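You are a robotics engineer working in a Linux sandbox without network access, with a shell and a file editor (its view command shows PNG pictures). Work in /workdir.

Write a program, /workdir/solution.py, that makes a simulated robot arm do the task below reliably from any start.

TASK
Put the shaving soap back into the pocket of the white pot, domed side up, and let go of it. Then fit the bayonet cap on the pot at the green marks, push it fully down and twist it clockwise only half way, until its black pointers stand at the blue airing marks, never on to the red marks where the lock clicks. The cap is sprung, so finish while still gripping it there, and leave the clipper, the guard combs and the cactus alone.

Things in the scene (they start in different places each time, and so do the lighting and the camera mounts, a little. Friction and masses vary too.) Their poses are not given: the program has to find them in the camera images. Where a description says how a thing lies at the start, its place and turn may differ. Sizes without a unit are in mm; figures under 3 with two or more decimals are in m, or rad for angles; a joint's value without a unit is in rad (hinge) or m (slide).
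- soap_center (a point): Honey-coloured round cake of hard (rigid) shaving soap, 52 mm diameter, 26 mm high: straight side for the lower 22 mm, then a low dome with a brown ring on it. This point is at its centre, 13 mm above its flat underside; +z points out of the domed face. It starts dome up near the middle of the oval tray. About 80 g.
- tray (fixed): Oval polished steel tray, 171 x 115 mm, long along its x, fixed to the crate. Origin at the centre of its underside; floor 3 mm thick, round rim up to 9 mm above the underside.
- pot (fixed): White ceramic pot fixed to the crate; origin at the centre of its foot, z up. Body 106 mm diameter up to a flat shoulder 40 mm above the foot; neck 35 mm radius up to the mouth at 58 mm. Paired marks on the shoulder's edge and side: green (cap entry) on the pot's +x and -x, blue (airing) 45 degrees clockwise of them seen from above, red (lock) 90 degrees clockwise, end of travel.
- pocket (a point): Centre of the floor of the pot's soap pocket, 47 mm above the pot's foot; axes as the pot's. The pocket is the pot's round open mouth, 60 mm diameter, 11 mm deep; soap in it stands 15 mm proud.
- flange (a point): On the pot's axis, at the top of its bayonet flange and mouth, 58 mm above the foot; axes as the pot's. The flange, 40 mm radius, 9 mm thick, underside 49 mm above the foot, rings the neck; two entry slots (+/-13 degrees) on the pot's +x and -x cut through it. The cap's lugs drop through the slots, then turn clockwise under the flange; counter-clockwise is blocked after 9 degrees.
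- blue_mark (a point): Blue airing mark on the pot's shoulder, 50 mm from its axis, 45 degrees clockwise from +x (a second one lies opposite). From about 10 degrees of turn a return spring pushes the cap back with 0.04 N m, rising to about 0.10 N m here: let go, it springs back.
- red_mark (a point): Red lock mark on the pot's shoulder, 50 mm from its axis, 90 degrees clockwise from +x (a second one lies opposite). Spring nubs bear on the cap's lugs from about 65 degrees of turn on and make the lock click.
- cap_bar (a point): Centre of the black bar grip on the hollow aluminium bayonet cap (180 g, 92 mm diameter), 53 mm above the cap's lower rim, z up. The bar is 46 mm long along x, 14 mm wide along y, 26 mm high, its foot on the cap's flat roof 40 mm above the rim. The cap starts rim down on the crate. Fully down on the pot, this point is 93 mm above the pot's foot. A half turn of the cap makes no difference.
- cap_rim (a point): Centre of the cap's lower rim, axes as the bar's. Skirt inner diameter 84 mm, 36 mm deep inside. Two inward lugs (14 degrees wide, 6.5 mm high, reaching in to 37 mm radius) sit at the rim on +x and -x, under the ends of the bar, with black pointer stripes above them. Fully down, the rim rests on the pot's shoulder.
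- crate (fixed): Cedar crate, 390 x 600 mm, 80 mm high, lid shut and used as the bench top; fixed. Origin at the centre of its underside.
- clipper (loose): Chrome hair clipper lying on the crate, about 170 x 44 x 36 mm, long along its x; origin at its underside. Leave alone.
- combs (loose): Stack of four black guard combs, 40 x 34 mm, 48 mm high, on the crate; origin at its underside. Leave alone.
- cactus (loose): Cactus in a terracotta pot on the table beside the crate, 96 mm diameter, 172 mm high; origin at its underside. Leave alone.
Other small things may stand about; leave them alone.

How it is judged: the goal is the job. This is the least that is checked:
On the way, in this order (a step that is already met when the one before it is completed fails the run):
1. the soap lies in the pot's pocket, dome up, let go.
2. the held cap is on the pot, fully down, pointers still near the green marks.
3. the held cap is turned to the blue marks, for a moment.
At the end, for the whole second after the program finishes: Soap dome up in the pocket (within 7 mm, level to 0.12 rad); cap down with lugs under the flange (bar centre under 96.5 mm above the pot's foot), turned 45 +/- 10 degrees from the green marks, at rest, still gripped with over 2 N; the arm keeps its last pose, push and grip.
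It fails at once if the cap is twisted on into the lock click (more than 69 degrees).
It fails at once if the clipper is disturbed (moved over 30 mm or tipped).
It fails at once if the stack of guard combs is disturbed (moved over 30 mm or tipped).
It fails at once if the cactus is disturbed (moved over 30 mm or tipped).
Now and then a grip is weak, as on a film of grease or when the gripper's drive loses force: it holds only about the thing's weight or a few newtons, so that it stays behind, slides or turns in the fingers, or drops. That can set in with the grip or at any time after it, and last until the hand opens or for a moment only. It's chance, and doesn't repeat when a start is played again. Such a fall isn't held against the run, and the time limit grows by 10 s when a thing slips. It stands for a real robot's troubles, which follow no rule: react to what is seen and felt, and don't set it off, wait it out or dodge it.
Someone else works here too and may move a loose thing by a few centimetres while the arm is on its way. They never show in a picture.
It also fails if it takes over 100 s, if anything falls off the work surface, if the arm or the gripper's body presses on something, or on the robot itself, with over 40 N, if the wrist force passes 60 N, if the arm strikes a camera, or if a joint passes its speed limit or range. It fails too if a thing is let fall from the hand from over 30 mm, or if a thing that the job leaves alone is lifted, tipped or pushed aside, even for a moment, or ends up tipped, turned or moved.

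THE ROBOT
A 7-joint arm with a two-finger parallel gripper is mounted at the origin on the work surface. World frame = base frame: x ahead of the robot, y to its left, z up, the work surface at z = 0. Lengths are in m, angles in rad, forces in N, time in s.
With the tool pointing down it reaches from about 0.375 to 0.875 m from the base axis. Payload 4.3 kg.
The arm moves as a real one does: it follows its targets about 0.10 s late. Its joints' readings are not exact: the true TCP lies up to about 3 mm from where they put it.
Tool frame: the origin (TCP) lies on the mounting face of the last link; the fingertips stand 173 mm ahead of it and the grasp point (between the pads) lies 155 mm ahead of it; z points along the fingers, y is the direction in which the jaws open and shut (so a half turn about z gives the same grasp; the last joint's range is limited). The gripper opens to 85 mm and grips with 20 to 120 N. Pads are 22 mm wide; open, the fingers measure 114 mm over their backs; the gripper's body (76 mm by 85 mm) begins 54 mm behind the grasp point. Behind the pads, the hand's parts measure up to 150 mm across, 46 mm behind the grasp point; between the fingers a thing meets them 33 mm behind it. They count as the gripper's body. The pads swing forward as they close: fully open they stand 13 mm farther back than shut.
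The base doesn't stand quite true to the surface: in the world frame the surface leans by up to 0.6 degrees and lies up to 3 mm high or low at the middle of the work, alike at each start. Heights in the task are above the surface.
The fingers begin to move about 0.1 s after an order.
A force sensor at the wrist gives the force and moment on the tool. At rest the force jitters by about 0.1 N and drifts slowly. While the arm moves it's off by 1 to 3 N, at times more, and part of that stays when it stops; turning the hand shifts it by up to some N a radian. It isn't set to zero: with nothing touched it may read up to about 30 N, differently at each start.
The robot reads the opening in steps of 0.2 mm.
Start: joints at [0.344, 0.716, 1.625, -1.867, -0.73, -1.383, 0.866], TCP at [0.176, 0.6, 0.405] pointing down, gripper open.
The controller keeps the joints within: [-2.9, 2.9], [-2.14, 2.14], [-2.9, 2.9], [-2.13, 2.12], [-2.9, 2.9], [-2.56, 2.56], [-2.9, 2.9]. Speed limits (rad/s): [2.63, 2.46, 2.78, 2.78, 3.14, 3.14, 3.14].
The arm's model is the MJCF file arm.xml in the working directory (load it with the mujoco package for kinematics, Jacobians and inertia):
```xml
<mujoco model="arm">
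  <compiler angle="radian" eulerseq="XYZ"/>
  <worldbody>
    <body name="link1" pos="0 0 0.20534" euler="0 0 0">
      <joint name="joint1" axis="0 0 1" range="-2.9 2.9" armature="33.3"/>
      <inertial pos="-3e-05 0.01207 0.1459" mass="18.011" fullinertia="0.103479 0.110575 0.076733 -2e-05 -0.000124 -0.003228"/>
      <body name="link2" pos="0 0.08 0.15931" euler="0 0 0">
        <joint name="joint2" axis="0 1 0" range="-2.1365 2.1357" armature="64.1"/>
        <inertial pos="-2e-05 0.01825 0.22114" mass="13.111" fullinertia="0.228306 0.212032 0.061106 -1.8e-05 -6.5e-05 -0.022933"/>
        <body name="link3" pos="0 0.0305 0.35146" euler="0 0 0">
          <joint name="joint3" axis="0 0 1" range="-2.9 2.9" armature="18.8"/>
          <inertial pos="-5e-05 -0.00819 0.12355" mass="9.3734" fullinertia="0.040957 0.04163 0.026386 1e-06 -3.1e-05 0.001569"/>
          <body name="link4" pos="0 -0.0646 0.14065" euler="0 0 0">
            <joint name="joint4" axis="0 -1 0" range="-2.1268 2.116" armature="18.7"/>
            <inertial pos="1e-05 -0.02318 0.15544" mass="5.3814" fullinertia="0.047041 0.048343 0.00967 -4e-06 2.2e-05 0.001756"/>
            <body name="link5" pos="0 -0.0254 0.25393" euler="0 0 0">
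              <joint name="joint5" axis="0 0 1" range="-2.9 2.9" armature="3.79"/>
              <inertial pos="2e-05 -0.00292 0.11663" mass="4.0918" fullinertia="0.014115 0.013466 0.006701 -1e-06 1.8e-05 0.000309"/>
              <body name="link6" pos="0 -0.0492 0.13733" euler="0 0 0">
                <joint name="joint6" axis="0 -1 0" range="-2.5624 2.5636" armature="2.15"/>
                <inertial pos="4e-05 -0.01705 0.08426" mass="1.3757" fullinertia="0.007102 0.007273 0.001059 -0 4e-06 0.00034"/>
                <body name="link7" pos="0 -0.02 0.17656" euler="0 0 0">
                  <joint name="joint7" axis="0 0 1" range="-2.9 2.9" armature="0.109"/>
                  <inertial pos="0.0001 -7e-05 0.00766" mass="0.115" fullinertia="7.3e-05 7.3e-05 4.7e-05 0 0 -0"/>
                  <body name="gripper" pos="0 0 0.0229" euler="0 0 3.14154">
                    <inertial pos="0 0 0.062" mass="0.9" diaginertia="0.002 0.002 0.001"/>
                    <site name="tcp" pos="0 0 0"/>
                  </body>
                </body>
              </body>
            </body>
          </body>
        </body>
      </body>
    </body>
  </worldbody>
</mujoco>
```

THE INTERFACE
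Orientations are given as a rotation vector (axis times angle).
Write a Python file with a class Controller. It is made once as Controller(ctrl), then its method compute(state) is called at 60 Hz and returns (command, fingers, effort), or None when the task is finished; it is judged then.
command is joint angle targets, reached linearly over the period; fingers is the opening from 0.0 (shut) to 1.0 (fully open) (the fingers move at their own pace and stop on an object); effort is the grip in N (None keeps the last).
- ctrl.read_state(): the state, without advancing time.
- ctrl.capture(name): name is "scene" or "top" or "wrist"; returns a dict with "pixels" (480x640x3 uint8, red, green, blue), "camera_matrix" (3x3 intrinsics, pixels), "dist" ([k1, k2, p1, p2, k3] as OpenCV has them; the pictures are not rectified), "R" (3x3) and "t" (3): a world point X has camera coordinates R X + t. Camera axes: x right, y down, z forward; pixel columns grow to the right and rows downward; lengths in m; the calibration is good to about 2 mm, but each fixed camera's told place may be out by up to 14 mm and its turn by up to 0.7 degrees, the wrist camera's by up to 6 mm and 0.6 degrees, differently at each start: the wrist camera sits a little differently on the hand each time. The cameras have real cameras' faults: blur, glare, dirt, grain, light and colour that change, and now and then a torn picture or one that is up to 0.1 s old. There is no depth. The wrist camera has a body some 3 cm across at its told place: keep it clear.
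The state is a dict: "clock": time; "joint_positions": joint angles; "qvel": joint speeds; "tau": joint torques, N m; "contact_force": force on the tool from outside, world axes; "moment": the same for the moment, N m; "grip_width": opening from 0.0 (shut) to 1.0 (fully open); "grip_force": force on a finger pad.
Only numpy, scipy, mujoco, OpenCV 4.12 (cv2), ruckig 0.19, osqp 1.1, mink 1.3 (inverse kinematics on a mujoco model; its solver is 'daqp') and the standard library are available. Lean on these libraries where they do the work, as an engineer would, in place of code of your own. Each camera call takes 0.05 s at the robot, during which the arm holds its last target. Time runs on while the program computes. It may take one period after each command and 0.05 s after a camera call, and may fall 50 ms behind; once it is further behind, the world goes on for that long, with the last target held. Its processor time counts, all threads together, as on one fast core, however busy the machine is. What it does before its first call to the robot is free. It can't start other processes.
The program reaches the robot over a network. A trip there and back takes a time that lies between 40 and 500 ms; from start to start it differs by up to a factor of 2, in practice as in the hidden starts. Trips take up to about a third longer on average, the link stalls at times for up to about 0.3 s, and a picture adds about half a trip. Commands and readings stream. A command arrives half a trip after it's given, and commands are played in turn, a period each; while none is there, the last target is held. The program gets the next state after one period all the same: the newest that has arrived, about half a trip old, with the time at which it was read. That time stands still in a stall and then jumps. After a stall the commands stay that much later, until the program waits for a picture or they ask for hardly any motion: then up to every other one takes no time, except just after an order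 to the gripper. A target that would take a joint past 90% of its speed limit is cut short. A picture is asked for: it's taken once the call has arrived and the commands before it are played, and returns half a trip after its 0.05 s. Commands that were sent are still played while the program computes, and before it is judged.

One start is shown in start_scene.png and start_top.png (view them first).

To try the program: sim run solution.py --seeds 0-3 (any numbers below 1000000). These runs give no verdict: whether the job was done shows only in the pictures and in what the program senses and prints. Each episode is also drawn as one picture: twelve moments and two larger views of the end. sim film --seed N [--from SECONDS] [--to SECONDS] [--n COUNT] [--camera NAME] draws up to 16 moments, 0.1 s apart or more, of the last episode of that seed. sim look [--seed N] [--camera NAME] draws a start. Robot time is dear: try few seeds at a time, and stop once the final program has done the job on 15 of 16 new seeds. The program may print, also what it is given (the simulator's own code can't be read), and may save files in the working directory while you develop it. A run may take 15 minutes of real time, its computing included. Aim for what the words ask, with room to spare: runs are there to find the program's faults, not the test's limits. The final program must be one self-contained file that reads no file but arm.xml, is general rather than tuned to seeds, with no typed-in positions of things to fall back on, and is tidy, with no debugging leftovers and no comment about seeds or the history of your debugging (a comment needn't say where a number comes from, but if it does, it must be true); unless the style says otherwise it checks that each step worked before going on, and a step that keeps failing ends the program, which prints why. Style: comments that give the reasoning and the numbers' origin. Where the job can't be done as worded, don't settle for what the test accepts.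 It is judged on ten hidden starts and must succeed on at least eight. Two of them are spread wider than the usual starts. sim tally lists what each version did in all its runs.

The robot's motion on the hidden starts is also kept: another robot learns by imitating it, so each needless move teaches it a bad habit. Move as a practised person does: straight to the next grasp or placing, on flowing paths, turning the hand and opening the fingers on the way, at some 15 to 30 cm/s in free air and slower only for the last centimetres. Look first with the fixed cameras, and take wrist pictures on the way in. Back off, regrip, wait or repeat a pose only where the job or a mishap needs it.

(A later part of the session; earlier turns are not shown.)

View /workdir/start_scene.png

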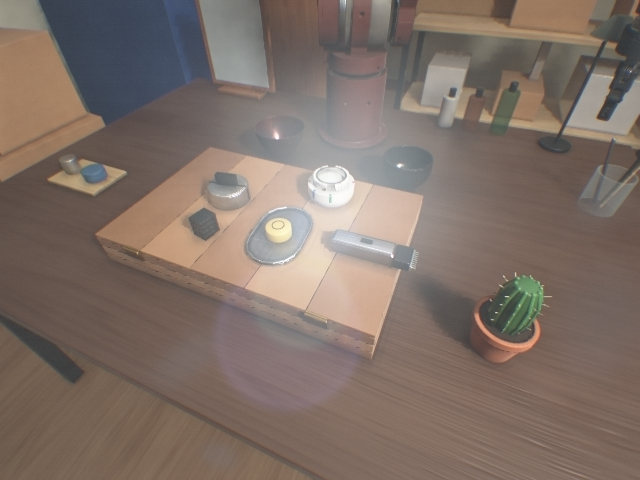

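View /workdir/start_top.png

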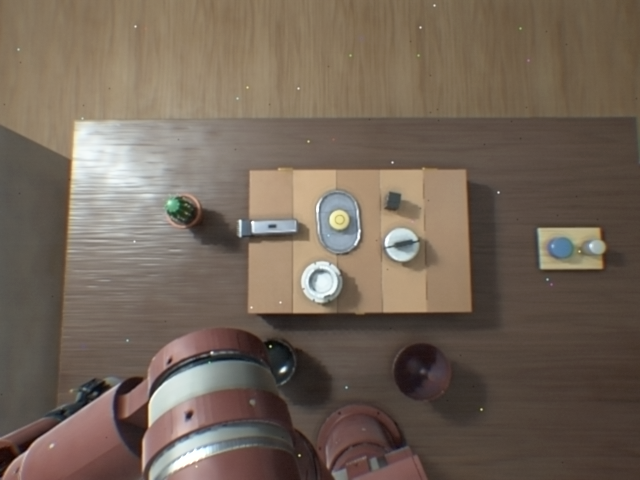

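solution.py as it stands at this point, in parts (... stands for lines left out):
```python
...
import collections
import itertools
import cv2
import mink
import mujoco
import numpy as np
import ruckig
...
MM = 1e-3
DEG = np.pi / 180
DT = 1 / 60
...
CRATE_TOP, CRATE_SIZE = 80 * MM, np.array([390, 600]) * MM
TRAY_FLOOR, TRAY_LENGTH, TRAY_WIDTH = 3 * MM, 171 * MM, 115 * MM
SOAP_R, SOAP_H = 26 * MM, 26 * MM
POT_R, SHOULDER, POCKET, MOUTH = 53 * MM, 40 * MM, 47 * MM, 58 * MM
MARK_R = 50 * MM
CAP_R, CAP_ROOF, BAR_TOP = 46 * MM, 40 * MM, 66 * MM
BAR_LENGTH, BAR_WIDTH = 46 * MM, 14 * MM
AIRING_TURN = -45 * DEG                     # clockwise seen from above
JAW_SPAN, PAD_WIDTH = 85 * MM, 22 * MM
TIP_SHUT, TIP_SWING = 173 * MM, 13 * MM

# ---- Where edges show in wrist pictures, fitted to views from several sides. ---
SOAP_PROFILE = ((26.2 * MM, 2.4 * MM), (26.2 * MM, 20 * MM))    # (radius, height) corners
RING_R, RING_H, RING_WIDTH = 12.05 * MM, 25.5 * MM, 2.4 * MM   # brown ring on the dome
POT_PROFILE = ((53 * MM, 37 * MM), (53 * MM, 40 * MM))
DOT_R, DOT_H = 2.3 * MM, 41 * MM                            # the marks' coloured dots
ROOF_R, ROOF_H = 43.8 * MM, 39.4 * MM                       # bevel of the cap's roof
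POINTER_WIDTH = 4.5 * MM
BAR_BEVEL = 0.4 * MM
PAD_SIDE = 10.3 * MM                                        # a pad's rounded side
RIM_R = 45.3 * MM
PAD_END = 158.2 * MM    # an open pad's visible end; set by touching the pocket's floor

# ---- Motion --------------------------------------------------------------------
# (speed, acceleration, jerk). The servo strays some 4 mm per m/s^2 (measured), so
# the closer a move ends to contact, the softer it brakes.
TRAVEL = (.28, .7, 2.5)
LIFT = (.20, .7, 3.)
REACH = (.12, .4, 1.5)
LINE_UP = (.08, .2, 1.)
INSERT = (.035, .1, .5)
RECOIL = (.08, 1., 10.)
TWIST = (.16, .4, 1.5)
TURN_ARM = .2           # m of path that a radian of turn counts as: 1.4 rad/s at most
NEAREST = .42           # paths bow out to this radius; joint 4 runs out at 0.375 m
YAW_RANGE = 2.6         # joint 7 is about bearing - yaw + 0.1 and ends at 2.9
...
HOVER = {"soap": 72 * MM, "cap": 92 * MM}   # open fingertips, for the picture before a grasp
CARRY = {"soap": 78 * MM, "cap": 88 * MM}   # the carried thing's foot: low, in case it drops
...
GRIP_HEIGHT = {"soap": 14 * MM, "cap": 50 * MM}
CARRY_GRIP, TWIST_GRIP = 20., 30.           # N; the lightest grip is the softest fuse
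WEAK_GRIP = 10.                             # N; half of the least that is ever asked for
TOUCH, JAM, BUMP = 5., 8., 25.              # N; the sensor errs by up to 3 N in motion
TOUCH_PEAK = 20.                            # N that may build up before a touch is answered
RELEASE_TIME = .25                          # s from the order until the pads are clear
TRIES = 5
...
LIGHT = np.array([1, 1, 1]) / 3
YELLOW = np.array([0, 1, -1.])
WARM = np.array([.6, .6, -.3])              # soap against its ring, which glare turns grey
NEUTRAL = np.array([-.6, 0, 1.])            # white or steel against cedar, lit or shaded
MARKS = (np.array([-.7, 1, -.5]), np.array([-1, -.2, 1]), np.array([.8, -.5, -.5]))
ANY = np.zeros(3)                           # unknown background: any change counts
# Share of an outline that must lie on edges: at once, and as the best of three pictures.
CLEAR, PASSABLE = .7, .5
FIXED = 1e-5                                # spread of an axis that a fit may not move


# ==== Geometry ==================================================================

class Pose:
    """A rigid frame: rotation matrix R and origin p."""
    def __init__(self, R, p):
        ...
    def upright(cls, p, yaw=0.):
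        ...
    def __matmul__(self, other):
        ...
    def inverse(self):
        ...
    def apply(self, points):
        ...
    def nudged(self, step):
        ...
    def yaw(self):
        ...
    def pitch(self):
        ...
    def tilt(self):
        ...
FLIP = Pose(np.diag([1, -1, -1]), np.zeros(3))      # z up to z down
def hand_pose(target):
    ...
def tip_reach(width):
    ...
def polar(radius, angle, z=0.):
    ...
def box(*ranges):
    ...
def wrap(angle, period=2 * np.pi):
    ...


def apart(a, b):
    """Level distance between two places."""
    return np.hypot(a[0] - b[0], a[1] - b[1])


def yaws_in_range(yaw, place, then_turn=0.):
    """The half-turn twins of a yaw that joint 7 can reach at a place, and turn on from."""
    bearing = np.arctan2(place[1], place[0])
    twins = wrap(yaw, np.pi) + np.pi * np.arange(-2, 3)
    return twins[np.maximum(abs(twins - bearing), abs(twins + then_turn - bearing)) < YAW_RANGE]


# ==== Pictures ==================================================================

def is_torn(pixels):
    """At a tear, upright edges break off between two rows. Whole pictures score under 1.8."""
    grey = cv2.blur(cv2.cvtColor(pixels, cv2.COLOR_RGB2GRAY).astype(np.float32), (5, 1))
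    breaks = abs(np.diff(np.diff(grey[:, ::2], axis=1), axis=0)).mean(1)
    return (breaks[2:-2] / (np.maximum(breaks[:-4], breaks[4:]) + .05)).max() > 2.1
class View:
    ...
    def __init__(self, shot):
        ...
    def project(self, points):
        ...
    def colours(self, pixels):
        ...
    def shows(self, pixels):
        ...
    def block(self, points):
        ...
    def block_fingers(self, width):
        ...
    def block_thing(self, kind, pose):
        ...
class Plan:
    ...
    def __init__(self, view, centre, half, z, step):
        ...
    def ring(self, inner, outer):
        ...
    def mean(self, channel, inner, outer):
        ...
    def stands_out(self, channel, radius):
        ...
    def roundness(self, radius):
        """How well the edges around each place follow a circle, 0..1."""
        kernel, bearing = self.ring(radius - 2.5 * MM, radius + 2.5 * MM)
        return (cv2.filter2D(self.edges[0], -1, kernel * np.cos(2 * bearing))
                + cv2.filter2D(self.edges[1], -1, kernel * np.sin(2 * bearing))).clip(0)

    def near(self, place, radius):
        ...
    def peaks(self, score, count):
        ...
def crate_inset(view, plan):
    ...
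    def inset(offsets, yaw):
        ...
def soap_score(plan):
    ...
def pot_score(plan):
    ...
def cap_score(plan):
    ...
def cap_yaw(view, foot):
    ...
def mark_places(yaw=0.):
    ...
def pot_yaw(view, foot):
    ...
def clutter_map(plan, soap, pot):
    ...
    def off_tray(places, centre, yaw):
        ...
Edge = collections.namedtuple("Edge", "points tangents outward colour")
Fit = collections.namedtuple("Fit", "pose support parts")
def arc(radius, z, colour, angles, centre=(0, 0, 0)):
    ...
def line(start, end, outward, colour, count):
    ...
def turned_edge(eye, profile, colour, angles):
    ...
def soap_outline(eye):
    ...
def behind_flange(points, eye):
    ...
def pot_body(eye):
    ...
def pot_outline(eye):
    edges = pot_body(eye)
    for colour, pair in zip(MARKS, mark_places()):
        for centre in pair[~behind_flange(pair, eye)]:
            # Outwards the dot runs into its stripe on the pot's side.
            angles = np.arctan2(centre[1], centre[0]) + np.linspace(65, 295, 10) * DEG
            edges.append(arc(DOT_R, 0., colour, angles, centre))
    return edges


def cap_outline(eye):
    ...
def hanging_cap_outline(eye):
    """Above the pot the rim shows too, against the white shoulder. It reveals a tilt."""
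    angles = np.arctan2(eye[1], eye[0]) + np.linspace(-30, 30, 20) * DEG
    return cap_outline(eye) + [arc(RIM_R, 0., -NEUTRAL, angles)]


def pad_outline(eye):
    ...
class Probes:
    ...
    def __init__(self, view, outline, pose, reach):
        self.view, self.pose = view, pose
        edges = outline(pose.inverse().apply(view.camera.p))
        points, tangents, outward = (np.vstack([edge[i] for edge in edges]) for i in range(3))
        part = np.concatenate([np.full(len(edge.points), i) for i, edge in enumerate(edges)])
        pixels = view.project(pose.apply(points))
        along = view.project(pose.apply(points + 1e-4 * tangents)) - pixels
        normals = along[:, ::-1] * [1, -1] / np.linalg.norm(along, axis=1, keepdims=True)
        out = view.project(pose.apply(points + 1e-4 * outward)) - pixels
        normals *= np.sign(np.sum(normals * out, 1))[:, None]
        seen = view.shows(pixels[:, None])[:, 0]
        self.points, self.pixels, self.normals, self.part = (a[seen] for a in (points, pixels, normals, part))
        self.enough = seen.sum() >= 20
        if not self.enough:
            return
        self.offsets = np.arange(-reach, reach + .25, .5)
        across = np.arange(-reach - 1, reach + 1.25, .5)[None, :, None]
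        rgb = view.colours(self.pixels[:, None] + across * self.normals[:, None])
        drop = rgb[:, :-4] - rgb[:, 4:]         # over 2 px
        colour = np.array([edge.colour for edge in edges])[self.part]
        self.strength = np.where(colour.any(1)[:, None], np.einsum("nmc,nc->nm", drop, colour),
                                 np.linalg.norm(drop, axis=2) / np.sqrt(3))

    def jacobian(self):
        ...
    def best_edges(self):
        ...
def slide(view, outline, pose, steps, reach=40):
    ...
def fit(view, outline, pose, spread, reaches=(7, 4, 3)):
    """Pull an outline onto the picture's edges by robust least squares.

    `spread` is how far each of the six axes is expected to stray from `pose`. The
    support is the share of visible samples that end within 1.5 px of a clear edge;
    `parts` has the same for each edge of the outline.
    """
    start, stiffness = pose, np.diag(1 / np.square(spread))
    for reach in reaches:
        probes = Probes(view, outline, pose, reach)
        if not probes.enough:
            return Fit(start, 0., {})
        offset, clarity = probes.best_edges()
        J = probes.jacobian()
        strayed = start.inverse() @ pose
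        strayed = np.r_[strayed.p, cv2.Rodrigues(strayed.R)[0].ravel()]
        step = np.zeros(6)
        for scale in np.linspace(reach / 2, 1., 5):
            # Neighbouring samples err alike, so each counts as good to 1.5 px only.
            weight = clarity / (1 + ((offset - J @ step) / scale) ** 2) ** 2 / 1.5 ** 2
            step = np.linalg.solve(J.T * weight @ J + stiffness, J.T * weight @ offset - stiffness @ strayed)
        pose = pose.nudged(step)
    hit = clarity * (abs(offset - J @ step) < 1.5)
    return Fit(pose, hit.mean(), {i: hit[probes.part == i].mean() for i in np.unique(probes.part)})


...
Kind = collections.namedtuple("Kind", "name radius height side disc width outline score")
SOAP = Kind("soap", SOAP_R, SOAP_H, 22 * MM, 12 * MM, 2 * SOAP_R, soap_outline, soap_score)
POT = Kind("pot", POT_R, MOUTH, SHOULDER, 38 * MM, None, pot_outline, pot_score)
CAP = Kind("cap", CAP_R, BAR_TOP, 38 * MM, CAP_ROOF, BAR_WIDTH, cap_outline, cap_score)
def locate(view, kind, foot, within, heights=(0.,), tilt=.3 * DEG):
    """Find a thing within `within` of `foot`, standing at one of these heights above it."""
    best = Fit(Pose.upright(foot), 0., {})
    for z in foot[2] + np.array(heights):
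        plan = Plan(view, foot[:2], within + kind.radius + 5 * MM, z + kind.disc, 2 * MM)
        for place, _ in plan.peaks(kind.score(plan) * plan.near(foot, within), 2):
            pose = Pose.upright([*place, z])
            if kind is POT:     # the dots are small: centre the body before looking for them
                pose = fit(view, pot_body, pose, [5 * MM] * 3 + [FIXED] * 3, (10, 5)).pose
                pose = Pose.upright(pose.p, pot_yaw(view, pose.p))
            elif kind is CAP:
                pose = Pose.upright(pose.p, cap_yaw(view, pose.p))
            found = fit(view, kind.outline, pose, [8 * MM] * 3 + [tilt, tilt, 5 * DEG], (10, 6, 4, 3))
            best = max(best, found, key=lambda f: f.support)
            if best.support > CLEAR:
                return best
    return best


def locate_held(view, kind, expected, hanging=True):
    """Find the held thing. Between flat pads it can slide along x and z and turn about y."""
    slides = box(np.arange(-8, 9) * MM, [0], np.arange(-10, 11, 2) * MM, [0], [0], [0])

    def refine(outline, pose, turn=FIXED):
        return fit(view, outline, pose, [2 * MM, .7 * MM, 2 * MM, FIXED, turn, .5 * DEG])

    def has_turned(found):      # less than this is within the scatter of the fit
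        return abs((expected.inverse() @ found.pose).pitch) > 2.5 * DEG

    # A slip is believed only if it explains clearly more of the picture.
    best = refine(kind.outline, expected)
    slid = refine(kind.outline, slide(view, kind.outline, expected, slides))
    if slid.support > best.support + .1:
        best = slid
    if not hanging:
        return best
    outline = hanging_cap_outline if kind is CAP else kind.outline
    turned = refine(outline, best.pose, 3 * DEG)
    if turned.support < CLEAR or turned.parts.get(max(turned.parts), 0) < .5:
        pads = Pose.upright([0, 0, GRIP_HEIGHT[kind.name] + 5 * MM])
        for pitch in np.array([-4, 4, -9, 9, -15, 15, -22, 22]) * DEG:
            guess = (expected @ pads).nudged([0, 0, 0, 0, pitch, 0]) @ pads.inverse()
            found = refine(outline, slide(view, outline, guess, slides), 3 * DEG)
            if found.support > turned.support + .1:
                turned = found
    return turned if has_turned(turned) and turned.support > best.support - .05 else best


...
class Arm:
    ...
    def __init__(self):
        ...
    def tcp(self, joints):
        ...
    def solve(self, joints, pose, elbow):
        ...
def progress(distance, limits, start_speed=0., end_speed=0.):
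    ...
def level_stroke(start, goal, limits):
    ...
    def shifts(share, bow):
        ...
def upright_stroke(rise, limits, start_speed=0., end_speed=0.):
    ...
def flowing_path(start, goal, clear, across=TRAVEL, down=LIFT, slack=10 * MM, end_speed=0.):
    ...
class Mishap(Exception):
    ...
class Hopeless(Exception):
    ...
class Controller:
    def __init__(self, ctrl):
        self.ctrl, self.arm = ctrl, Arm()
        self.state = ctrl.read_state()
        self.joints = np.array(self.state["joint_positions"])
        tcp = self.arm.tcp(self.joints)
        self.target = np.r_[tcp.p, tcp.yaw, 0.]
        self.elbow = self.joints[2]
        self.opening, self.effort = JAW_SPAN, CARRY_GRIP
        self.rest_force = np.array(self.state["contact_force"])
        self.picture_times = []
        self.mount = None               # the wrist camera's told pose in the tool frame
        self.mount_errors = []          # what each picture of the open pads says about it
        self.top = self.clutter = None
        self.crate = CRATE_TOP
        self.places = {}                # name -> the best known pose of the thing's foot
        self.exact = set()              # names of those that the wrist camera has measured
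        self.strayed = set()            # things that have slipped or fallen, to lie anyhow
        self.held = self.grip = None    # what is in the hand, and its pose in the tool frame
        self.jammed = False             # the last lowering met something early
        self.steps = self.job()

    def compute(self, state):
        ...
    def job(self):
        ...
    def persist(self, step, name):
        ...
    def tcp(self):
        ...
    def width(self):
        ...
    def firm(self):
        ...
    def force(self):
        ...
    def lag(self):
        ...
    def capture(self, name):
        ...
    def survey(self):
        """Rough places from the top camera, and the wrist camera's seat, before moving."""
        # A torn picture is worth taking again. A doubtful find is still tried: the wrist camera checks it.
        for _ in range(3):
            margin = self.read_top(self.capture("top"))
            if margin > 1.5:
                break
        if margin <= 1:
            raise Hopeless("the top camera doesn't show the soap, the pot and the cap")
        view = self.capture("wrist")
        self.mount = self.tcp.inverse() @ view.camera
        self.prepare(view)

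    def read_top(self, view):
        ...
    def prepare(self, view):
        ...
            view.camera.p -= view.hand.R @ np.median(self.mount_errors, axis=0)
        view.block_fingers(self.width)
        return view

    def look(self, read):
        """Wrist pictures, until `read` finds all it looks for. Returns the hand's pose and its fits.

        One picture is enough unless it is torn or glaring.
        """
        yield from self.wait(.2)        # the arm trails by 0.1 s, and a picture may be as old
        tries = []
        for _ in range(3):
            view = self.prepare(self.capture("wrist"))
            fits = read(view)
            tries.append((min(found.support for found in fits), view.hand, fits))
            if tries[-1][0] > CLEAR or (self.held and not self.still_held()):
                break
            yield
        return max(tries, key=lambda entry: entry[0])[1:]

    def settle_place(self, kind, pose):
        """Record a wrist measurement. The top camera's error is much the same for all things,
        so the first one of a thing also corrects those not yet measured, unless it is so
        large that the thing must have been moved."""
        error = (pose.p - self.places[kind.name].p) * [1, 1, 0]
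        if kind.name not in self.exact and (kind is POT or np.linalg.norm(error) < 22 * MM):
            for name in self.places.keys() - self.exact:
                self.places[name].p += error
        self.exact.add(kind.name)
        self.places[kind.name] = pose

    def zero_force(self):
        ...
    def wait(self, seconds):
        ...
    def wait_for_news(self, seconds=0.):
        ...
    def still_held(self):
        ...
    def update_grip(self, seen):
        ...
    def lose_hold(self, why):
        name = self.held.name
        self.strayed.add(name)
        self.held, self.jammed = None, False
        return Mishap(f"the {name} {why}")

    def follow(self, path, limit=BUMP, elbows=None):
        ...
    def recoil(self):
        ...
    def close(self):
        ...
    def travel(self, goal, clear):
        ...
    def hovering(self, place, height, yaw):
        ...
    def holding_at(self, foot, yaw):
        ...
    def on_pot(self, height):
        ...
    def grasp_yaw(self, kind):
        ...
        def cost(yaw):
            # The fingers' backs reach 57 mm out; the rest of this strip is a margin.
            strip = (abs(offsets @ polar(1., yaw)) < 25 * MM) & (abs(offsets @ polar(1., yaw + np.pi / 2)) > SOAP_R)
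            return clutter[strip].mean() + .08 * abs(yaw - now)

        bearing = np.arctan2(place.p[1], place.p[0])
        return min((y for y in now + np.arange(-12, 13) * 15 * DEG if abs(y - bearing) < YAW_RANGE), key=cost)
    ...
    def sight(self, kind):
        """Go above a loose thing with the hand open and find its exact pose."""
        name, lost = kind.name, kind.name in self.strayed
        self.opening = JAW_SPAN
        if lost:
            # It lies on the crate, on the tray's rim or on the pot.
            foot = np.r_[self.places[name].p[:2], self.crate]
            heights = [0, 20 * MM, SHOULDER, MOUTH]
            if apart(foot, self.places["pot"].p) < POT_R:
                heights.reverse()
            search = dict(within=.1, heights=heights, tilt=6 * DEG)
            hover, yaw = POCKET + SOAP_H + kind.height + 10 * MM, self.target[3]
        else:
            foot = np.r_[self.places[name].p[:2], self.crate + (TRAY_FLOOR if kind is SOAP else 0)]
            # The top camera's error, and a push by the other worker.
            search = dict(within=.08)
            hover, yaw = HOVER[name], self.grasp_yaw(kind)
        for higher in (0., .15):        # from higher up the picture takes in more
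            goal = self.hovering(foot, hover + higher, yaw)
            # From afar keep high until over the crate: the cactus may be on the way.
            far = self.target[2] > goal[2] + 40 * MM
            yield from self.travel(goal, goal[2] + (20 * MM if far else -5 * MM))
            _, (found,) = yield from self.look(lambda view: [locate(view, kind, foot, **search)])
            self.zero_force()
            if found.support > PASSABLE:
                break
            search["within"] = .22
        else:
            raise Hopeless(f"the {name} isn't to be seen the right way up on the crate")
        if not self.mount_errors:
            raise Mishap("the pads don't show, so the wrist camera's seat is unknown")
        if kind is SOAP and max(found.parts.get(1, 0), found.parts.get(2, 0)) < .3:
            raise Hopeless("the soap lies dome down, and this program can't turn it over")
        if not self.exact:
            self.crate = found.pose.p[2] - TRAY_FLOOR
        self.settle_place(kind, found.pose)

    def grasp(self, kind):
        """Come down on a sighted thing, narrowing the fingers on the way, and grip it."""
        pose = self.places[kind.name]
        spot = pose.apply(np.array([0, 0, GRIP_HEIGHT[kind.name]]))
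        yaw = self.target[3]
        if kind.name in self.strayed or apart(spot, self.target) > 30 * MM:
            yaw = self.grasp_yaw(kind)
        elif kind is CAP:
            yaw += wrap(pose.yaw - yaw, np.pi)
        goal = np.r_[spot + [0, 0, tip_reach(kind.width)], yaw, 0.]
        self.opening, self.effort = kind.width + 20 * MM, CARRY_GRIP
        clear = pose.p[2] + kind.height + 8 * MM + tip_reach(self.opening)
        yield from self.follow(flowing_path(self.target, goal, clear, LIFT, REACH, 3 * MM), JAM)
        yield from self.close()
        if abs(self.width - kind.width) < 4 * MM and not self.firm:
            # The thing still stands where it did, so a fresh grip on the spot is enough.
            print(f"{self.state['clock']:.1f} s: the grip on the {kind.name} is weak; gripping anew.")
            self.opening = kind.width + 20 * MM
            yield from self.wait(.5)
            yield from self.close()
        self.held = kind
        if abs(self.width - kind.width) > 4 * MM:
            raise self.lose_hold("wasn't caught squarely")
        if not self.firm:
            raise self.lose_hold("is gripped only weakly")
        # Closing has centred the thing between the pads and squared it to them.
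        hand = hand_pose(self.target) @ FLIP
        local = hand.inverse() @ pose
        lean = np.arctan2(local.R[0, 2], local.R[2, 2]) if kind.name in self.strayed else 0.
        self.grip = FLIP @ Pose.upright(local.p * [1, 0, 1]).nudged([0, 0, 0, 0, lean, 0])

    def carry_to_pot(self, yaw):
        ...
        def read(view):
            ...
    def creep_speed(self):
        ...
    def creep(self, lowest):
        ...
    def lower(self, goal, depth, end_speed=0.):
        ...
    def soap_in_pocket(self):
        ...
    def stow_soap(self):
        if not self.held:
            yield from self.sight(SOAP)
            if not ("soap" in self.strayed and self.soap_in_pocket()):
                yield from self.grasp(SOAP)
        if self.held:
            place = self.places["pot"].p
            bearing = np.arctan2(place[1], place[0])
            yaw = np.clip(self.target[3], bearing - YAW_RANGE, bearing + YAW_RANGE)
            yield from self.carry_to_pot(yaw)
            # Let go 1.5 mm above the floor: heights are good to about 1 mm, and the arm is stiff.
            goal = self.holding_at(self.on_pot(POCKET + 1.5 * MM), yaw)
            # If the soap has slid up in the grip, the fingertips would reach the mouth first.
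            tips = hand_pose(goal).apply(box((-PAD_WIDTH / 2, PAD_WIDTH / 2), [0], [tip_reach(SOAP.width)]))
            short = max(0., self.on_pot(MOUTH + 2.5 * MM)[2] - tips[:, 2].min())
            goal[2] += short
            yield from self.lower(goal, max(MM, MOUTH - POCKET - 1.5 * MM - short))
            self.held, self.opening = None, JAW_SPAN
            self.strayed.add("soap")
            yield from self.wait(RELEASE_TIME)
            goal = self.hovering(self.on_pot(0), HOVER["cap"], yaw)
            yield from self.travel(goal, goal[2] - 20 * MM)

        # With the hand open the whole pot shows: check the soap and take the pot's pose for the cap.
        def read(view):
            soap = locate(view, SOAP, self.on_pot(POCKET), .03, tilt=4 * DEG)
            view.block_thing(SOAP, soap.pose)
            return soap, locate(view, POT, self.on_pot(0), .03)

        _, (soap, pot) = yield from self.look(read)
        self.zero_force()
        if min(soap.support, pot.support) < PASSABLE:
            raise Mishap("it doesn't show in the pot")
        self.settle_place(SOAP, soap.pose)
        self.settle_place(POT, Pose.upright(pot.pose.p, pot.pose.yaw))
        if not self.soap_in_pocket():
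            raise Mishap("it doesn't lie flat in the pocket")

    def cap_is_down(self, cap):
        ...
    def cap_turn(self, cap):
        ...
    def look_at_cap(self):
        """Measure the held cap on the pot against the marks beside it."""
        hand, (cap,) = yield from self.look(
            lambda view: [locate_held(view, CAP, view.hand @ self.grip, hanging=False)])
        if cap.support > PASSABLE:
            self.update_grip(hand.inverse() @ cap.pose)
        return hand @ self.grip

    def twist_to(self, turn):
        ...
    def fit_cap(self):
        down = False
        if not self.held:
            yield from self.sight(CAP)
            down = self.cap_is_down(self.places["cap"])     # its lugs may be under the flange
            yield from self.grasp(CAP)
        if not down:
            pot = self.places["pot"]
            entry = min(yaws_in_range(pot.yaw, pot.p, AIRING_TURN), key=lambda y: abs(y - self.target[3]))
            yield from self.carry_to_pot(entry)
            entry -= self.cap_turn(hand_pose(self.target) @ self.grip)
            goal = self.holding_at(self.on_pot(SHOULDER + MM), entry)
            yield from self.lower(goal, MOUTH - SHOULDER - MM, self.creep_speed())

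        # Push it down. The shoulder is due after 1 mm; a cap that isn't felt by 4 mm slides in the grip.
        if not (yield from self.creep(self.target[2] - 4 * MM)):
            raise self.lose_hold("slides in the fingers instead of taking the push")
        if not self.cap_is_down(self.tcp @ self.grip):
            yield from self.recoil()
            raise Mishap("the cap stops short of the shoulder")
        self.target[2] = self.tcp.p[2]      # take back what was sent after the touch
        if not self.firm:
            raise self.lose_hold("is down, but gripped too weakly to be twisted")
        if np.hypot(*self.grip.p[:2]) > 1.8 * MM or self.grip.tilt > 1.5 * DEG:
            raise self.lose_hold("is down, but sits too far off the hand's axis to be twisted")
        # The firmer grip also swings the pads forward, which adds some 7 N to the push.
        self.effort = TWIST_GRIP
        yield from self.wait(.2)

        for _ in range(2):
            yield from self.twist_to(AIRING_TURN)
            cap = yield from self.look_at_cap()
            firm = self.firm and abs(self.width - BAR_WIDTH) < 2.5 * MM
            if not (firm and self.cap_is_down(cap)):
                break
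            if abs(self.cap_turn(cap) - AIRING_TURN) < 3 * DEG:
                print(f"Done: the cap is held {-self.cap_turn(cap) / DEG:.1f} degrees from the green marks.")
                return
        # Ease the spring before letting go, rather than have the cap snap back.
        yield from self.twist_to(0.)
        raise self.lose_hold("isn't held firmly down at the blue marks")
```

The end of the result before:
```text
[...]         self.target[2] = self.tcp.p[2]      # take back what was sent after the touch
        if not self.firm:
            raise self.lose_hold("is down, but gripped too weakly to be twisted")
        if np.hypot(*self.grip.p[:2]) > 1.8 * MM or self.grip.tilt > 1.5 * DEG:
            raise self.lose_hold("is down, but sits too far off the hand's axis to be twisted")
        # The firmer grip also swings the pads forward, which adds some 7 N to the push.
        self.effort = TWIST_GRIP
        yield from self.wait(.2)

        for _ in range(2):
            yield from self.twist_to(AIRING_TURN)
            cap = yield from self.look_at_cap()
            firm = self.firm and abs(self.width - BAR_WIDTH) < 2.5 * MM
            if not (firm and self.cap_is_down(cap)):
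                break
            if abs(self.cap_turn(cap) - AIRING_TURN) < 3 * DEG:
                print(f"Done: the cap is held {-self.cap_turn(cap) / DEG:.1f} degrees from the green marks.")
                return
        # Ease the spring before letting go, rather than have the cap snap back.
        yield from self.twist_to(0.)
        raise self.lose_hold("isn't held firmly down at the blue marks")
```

```bash
cd /workdir; python - <<'E'
s=open('/workdir/solution.py').read()
def rep(a,b):
    global s
    assert a in s,a
    s=s.replace(a,b)
def between(a,b,new):
    global s
    i=s.index(a); j=s.index(b,i); s=s[:i]+new+s[j:]
between("# ---- Where edges show","# ---- Motion",'''# ---- Where edges show, measured in wrist pictures and checked against touch. ---
SOAP_PROFILE = ((26.2 * MM, 2.4 * MM), (26.2 * MM, 20 * MM))    # (radius, height) corners
RING_R, RING_H, RING_WIDTH = 12.05 * MM, 25.5 * MM, 2.4 * MM    # brown ring on the dome
POT_PROFILE = ((53 * MM, 37 * MM), (53 * MM, 40 * MM))
DOT_R, DOT_H = 2.3 * MM, 41 * MM                                # the marks' coloured dots
ROOF_R, ROOF_H, RIM_R = 43.8 * MM, 39.4 * MM, 45.3 * MM         # the cap's bevelled edges
POINTER_WIDTH, BAR_BEVEL = 4.5 * MM, .4 * MM
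PAD_SIDE, PAD_END = 10.3 * MM, 158.2 * MM                       # an open pad, in the tool frame

''')
rep('''FIXED = 1e-5 ''','''TILTED = 2.5 * DEG                          # smaller tilts are within the scatter of the fits
FIXED = 1e-5 ''')
rep('''    def has_turned(found):      # less than this is within the scatter of the fit
        return abs((expected.inverse() @ found.pose).pitch) > 2.5 * DEG

''','')
rep("    return turned if has_turned(turned) and turned.support > best.support - .05 else best","""    has_turned = abs((expected.inverse() @ turned.pose).pitch) > TILTED
    return turned if has_turned and turned.support > best.support - .05 else best""")
rep("if turned.support < CLEAR or turned.parts.get(max(turned.parts), 0) < .5:","if turned.support < CLEAR or min(turned.parts.values()) < .3:")
rep("        self.enough = seen.sum() >= 20\n","        self.visible, self.enough = seen.mean(), seen.sum() >= 20\n")
rep("    return Fit(pose, hit.mean(), {i:","    support = hit.mean() * min(1., probes.visible / .3)     # a mere sliver proves little\n    return Fit(pose, support, {i:")
rep('''            best = max(best, found, key''','''            if found.pose.tilt < TILTED:    # stand it upright about the part that was seen
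                disc = np.array([0, 0, kind.disc])
                found = found._replace(pose=Pose.upright(found.pose.apply(disc) - disc, found.pose.yaw))
            best = max(best, found, key''')
rep("lean = np.arctan2(local.R[0, 2], local.R[2, 2]) if kind.name in self.strayed else 0.","lean = np.arctan2(local.R[0, 2], local.R[2, 2])")
rep("self.settle_place(POT, Pose.upright(pot.pose.p, pot.pose.yaw))","self.settle_place(POT, pot.pose)")
rep("or self.grip.tilt > 1.5 * DEG:","or self.grip.tilt > TILTED:")
rep('''        if np.hypot(*self.grip.p[:2]) > 1.8''','''        # Twisting about the hand's axis moves the cap by 0.77 of its offset; it has 2 mm of play.
        if np.hypot(*self.grip.p[:2]) > 1.8''')
between('''        """Record a wrist measurement.''',"        self.exact.add",'''        """Record a wrist measurement.

        The top camera errs alike for all things, so a thing's first measurement also
        corrects the rough places, unless it is so far out that it was probably moved.
        """
        error = (pose.p - self.places[kind.name].p) * [1, 1, 0]
        if kind.name not in self.exact and (kind is POT or np.linalg.norm(error) < 22 * MM):
            self.top.grid += error
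            for name in self.places.keys() - self.exact:
                self.places[name].p += error
''')
between("        for higher in (0., .15)","        if not self.mount_errors",'''
        def look_from(height):
            goal = self.hovering(foot, height, yaw)
            # From afar keep high until over the crate: the cactus may be on the way.
            far = self.target[2] > goal[2] + 40 * MM
            yield from self.travel(goal, goal[2] + (20 * MM if far else -5 * MM))
            _, (found,) = yield from self.look(lambda view: [locate(view, kind, foot, **search)])
            return found

        found = yield from look_from(hover)
        if found.support < PASSABLE:
            # From higher up the picture takes in more, but is too coarse to grasp by.
            search["within"] = .22
            found = yield from look_from(hover + .15)
            if found.support < PASSABLE:
                raise Hopeless(f"the {name} isn't to be seen the right way up on the crate")
            self.places[name] = found.pose
            raise Mishap(f"the {name} wasn't where it was expected")
        self.zero_force()
''')
rep("        # A torn picture is worth taking again. A doubtful find is still tried: the wrist camera checks it.\n","        # A find that stays doubtful is still tried: the wrist camera checks it.\n")
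rep("One picture is enough unless it is torn or glaring.","One picture is enough unless it is a poor one.")
rep('"""Measure the held cap on the pot against the marks beside it."""','"""The pose of the held cap on the pot, in case it has shifted in the fingers."""')
rep('''            strip = (abs(offsets @ polar(1., yaw)) < 25 * MM) & (abs(offsets @ polar(1., yaw + np.pi / 2)) > SOAP_R)
            return clutter[strip].mean() + .08 * abs(yaw - now)

        bearing = np.arctan2(place.p[1], place.p[0])
        return min((y for y in now + np.arange(-12, 13) * 15 * DEG if abs(y - bearing) < YAW_RANGE), key=cost)''','''            along, across = abs(offsets @ Pose.upright(np.zeros(3), yaw).R).T[:2]
            return clutter[(along < 25 * MM) & (across > SOAP_R)].mean() + .08 * abs(yaw - now)

        yaws = now + np.arange(-12, 13) * 15 * DEG
        return min(yaws[abs(yaws - bearing(place.p)) < YAW_RANGE], key=cost)''')
rep('''            place = self.places["pot"].p
            bearing = np.arctan2(place[1], place[0])
            yaw = np.clip(self.target[3], bearing - YAW_RANGE, bearing + YAW_RANGE)''','''            ahead = bearing(self.places["pot"].p)
            yaw = np.clip(self.target[3], ahead - YAW_RANGE, ahead + YAW_RANGE)''')
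between("def yaws_in_range","# ==== Pictures",'''def bearing(place):
    return np.arctan2(place[1], place[0])


def yaws_in_range(yaw, place, then_turn=0.):
    """The half-turn twins of a yaw that joint 7 can reach at a place, and turn on from."""
    twins = wrap(yaw, np.pi) + np.pi * np.arange(-2, 3)
    turns = twins - bearing(place)
    return twins[np.maximum(abs(turns), abs(turns + then_turn)) < YAW_RANGE]


''')
rep("np.arctan2(centre[1], centre[0])","bearing(centre)"); rep("np.arctan2(eye[1], eye[0])","bearing(eye)")
rep("kernel, bearing = self.ring","kernel, angle = self.ring"); rep("2 * bearing)","2 * angle)")
rep('''        self.picture_times = []''','''        self.picture_times = []         # how long each wrist picture took, to gauge the link''')
rep('''        self.top = self.clutter = None''','''        self.top = self.clutter = None  # the top camera's plan, and what is in the fingers' way''')
rep('''        self.crate = CRATE_TOP''','''        self.crate = CRATE_TOP          # height of the lid, as the arm's readings have it''')
rep("# things that have slipped or fallen, to lie anyhow","# things let go or lost, which may lie anyhow")
rep("self.jammed = False             # the last lowering met something early","self.doubtful = False           # the held thing may not be lined up: feel the way in")
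s=s.replace("self.jammed","self.doubtful")
rep("self.doubtful = True          # unseen, it may have shifted: feel the way in","self.doubtful = True")
open('/workdir/solution.py','w').write(s)
E
awk 'length>110{print FILENAME": "FNR": "length}' solution.py
cat > dev/t12.py <<'E'
import sys; sys.path.insert(0,'.')
from solution import *
np.set_printoptions(precision=2,suppress=True,linewidth=170)
a=Arm(); q0=np.array([0.344,0.716,1.625,-1.867,-0.73,-1.383,0.866]); lim=np.array([2.63,2.46,2.78,2.78,3.14,3.14,3.14]); rng=np.random.default_rng(0)
def play(q,path,el):
    Q=[q]; err=0
    for t,e in zip(path,el): Q.append(a.solve(Q[-1],hand_pose(t),e)); err=max(err,np.linalg.norm(a.tcp(Q[-1]).p-t[:3]))
    Q=np.array(Q); return Q[-1],(abs(np.diff(Q,axis=0))*60/lim).max(),err*1e3,abs(Q).max(0),np.linalg.norm(np.diff(path[:,:3],axis=0),axis=1).max()*60
P=[(.37,0),(.38,.03),(.36,-.25),(.36,.33),(.76,-.3),(.76,.35),(.55,.05)]
for p in P:
    T=a.tcp(q0); t=np.r_[T.p,T.yaw,0]; g=np.r_[p,.312,1.285,0]; path=flowing_path(t,g,.332); w=np.cumsum(np.linalg.norm(np.diff(path,axis=0,prepend=[t])[:,:3],axis=1))
    q,*r=play(q0,path,1.625*(1-w/w[-1])); print(p,len(path)/60,r)
    g2=g-[0,0,.047,0,0]; path=flowing_path(g,g2,.29,LIFT,REACH,.003); q,*r=play(q,path,0*path[:,0]); print('   down',r)
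    worst=[]
    for p2 in P:
        for y in yaws_in_range(rng.uniform(0,3),p2,AIRING_TURN):
            path=flowing_path(g2,np.r_[p2,.343,y,0],.335); _,*r=play(q,path,0*path[:,0]); worst.append(np.r_[r[0],r[1],r[2],r[3]])
    print('   carry',np.max(worst,0))
E
python dev/t12.py
```

```text
(0.37, 0) 3.033333333333333 [np.float64(0.3543803536427213), np.float64(22.429953969438056), array([0.34, 0.72, 1.62, 2.11, 0.73, 1.38, 1.32]), np.float64(0.32944076867014993)]
   down [np.float64(0.11179553833438104), np.float64(20.093174268341308), array([0.34, 0.53, 0.29, 2.11, 0.3 , 0.67, 1.46]), np.float64(0.0938525509751098)]
   carry [ 0.61 20.08  0.84  1.13  0.29  2.11  0.3   1.49  2.35  0.28]
(0.38, 0.03) 2.933333333333333 [np.float64(0.3616699116387678), np.float64(18.179338187596507), array([0.35, 0.72, 1.62, 2.11, 0.73, 1.38, 1.21]), np.float64(0.3237713884498409)]
   down [np.float64(0.10700927401312457), np.float64(16.607072343120944), array([0.38, 0.52, 0.24, 2.11, 0.25, 0.67, 1.33]), np.float64(0.0938525509751098)]
   carry [ 0.65 16.61  0.84  1.13  0.24  2.11  0.25  1.49  2.15  0.28]
(0.36, -0.25) 4.166666666666667 [np.float64(0.295228760657803), np.float64(4.553691283113328), array([0.5 , 0.72, 1.62, 2.11, 0.73, 1.38, 1.78]), np.float64(0.3757460208326421)]
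   down [np.float64(0.07934693992084776), np.float64(1.8128762260934735e-05), array([0.5 , 0.49, 0.  , 2.1 , 0.  , 0.67, 1.78]), np.float64(0.0938525509751098)]
   carry [ 0.57 15.92  0.84  1.13  0.18  2.11  0.09  1.49  2.15  0.29]
(0.36, 0.33) 1.9166666666666667 [np.float64(0.4946382798261344), np.float64(0.0001462945559339246), array([0.84, 0.72, 1.62, 1.96, 0.73, 1.38, 0.87]), np.float64(0.30786952818057056)]
   down [np.float64(0.07179642283785932), np.float64(1.4995953331018268e-05), array([0.84, 0.55, 0.  , 1.97, 0.  , 0.73, 0.44]), np.float64(0.0938525509751098)]
   carry [ 0.49 15.87  0.84  1.13  0.18  2.11  0.09  1.49  2.5   0.29]
(0.76, -0.3) 4.583333333333333 [np.float64(0.358865024998407), np.float64(8.310117145842097), array([0.35, 1.08, 1.62, 2.11, 0.73, 1.38, 1.6 ]), np.float64(0.30741886055241346)]
   down [np.float64(0.05203914820363037), np.float64(1.6941630888837136e-05), array([0.32, 1.12, 0.  , 0.76, 0.  , 1.35, 1.6 ]), np.float64(0.0938525509751098)]
   carry [ 0.58 15.81  0.84  1.13  0.18  2.11  0.09  1.49  2.02  0.28]
(0.76, 0.35) 3.0166666666666666 [np.float64(0.36758112359300327), np.float64(0.00015674616593314738), array([0.49, 1.14, 1.62, 1.87, 0.73, 1.43, 0.87]), np.float64(0.3084484221516808)]
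   down [np.float64(0.05422982677115979), np.float64(2.3636969219598766e-05), array([0.49, 1.18, 0.  , 0.62, 0.  , 1.43, 0.8 ]), np.float64(0.0938525509751098)]
   carry [ 0.46 15.81  0.84  1.18  0.18  2.11  0.09  1.49  1.96  0.28]
(0.55, 0.05) 3.1333333333333333 [np.float64(0.30602410745983993), np.float64(0.00014092271939387404), array([0.34, 0.72, 1.62, 2.08, 0.73, 1.38, 1.11]), np.float64(0.30609523507556047)]
   down [np.float64(0.06428219031760747), np.float64(1.230012436583794e-05), array([0.18, 0.64, 0.  , 1.79, 0.  , 0.82, 1.11]), np.float64(0.0938525509751098)]
   carry [ 0.62 15.81  0.84  1.13  0.18  2.11  0.09  1.49  1.83  0.28]
```

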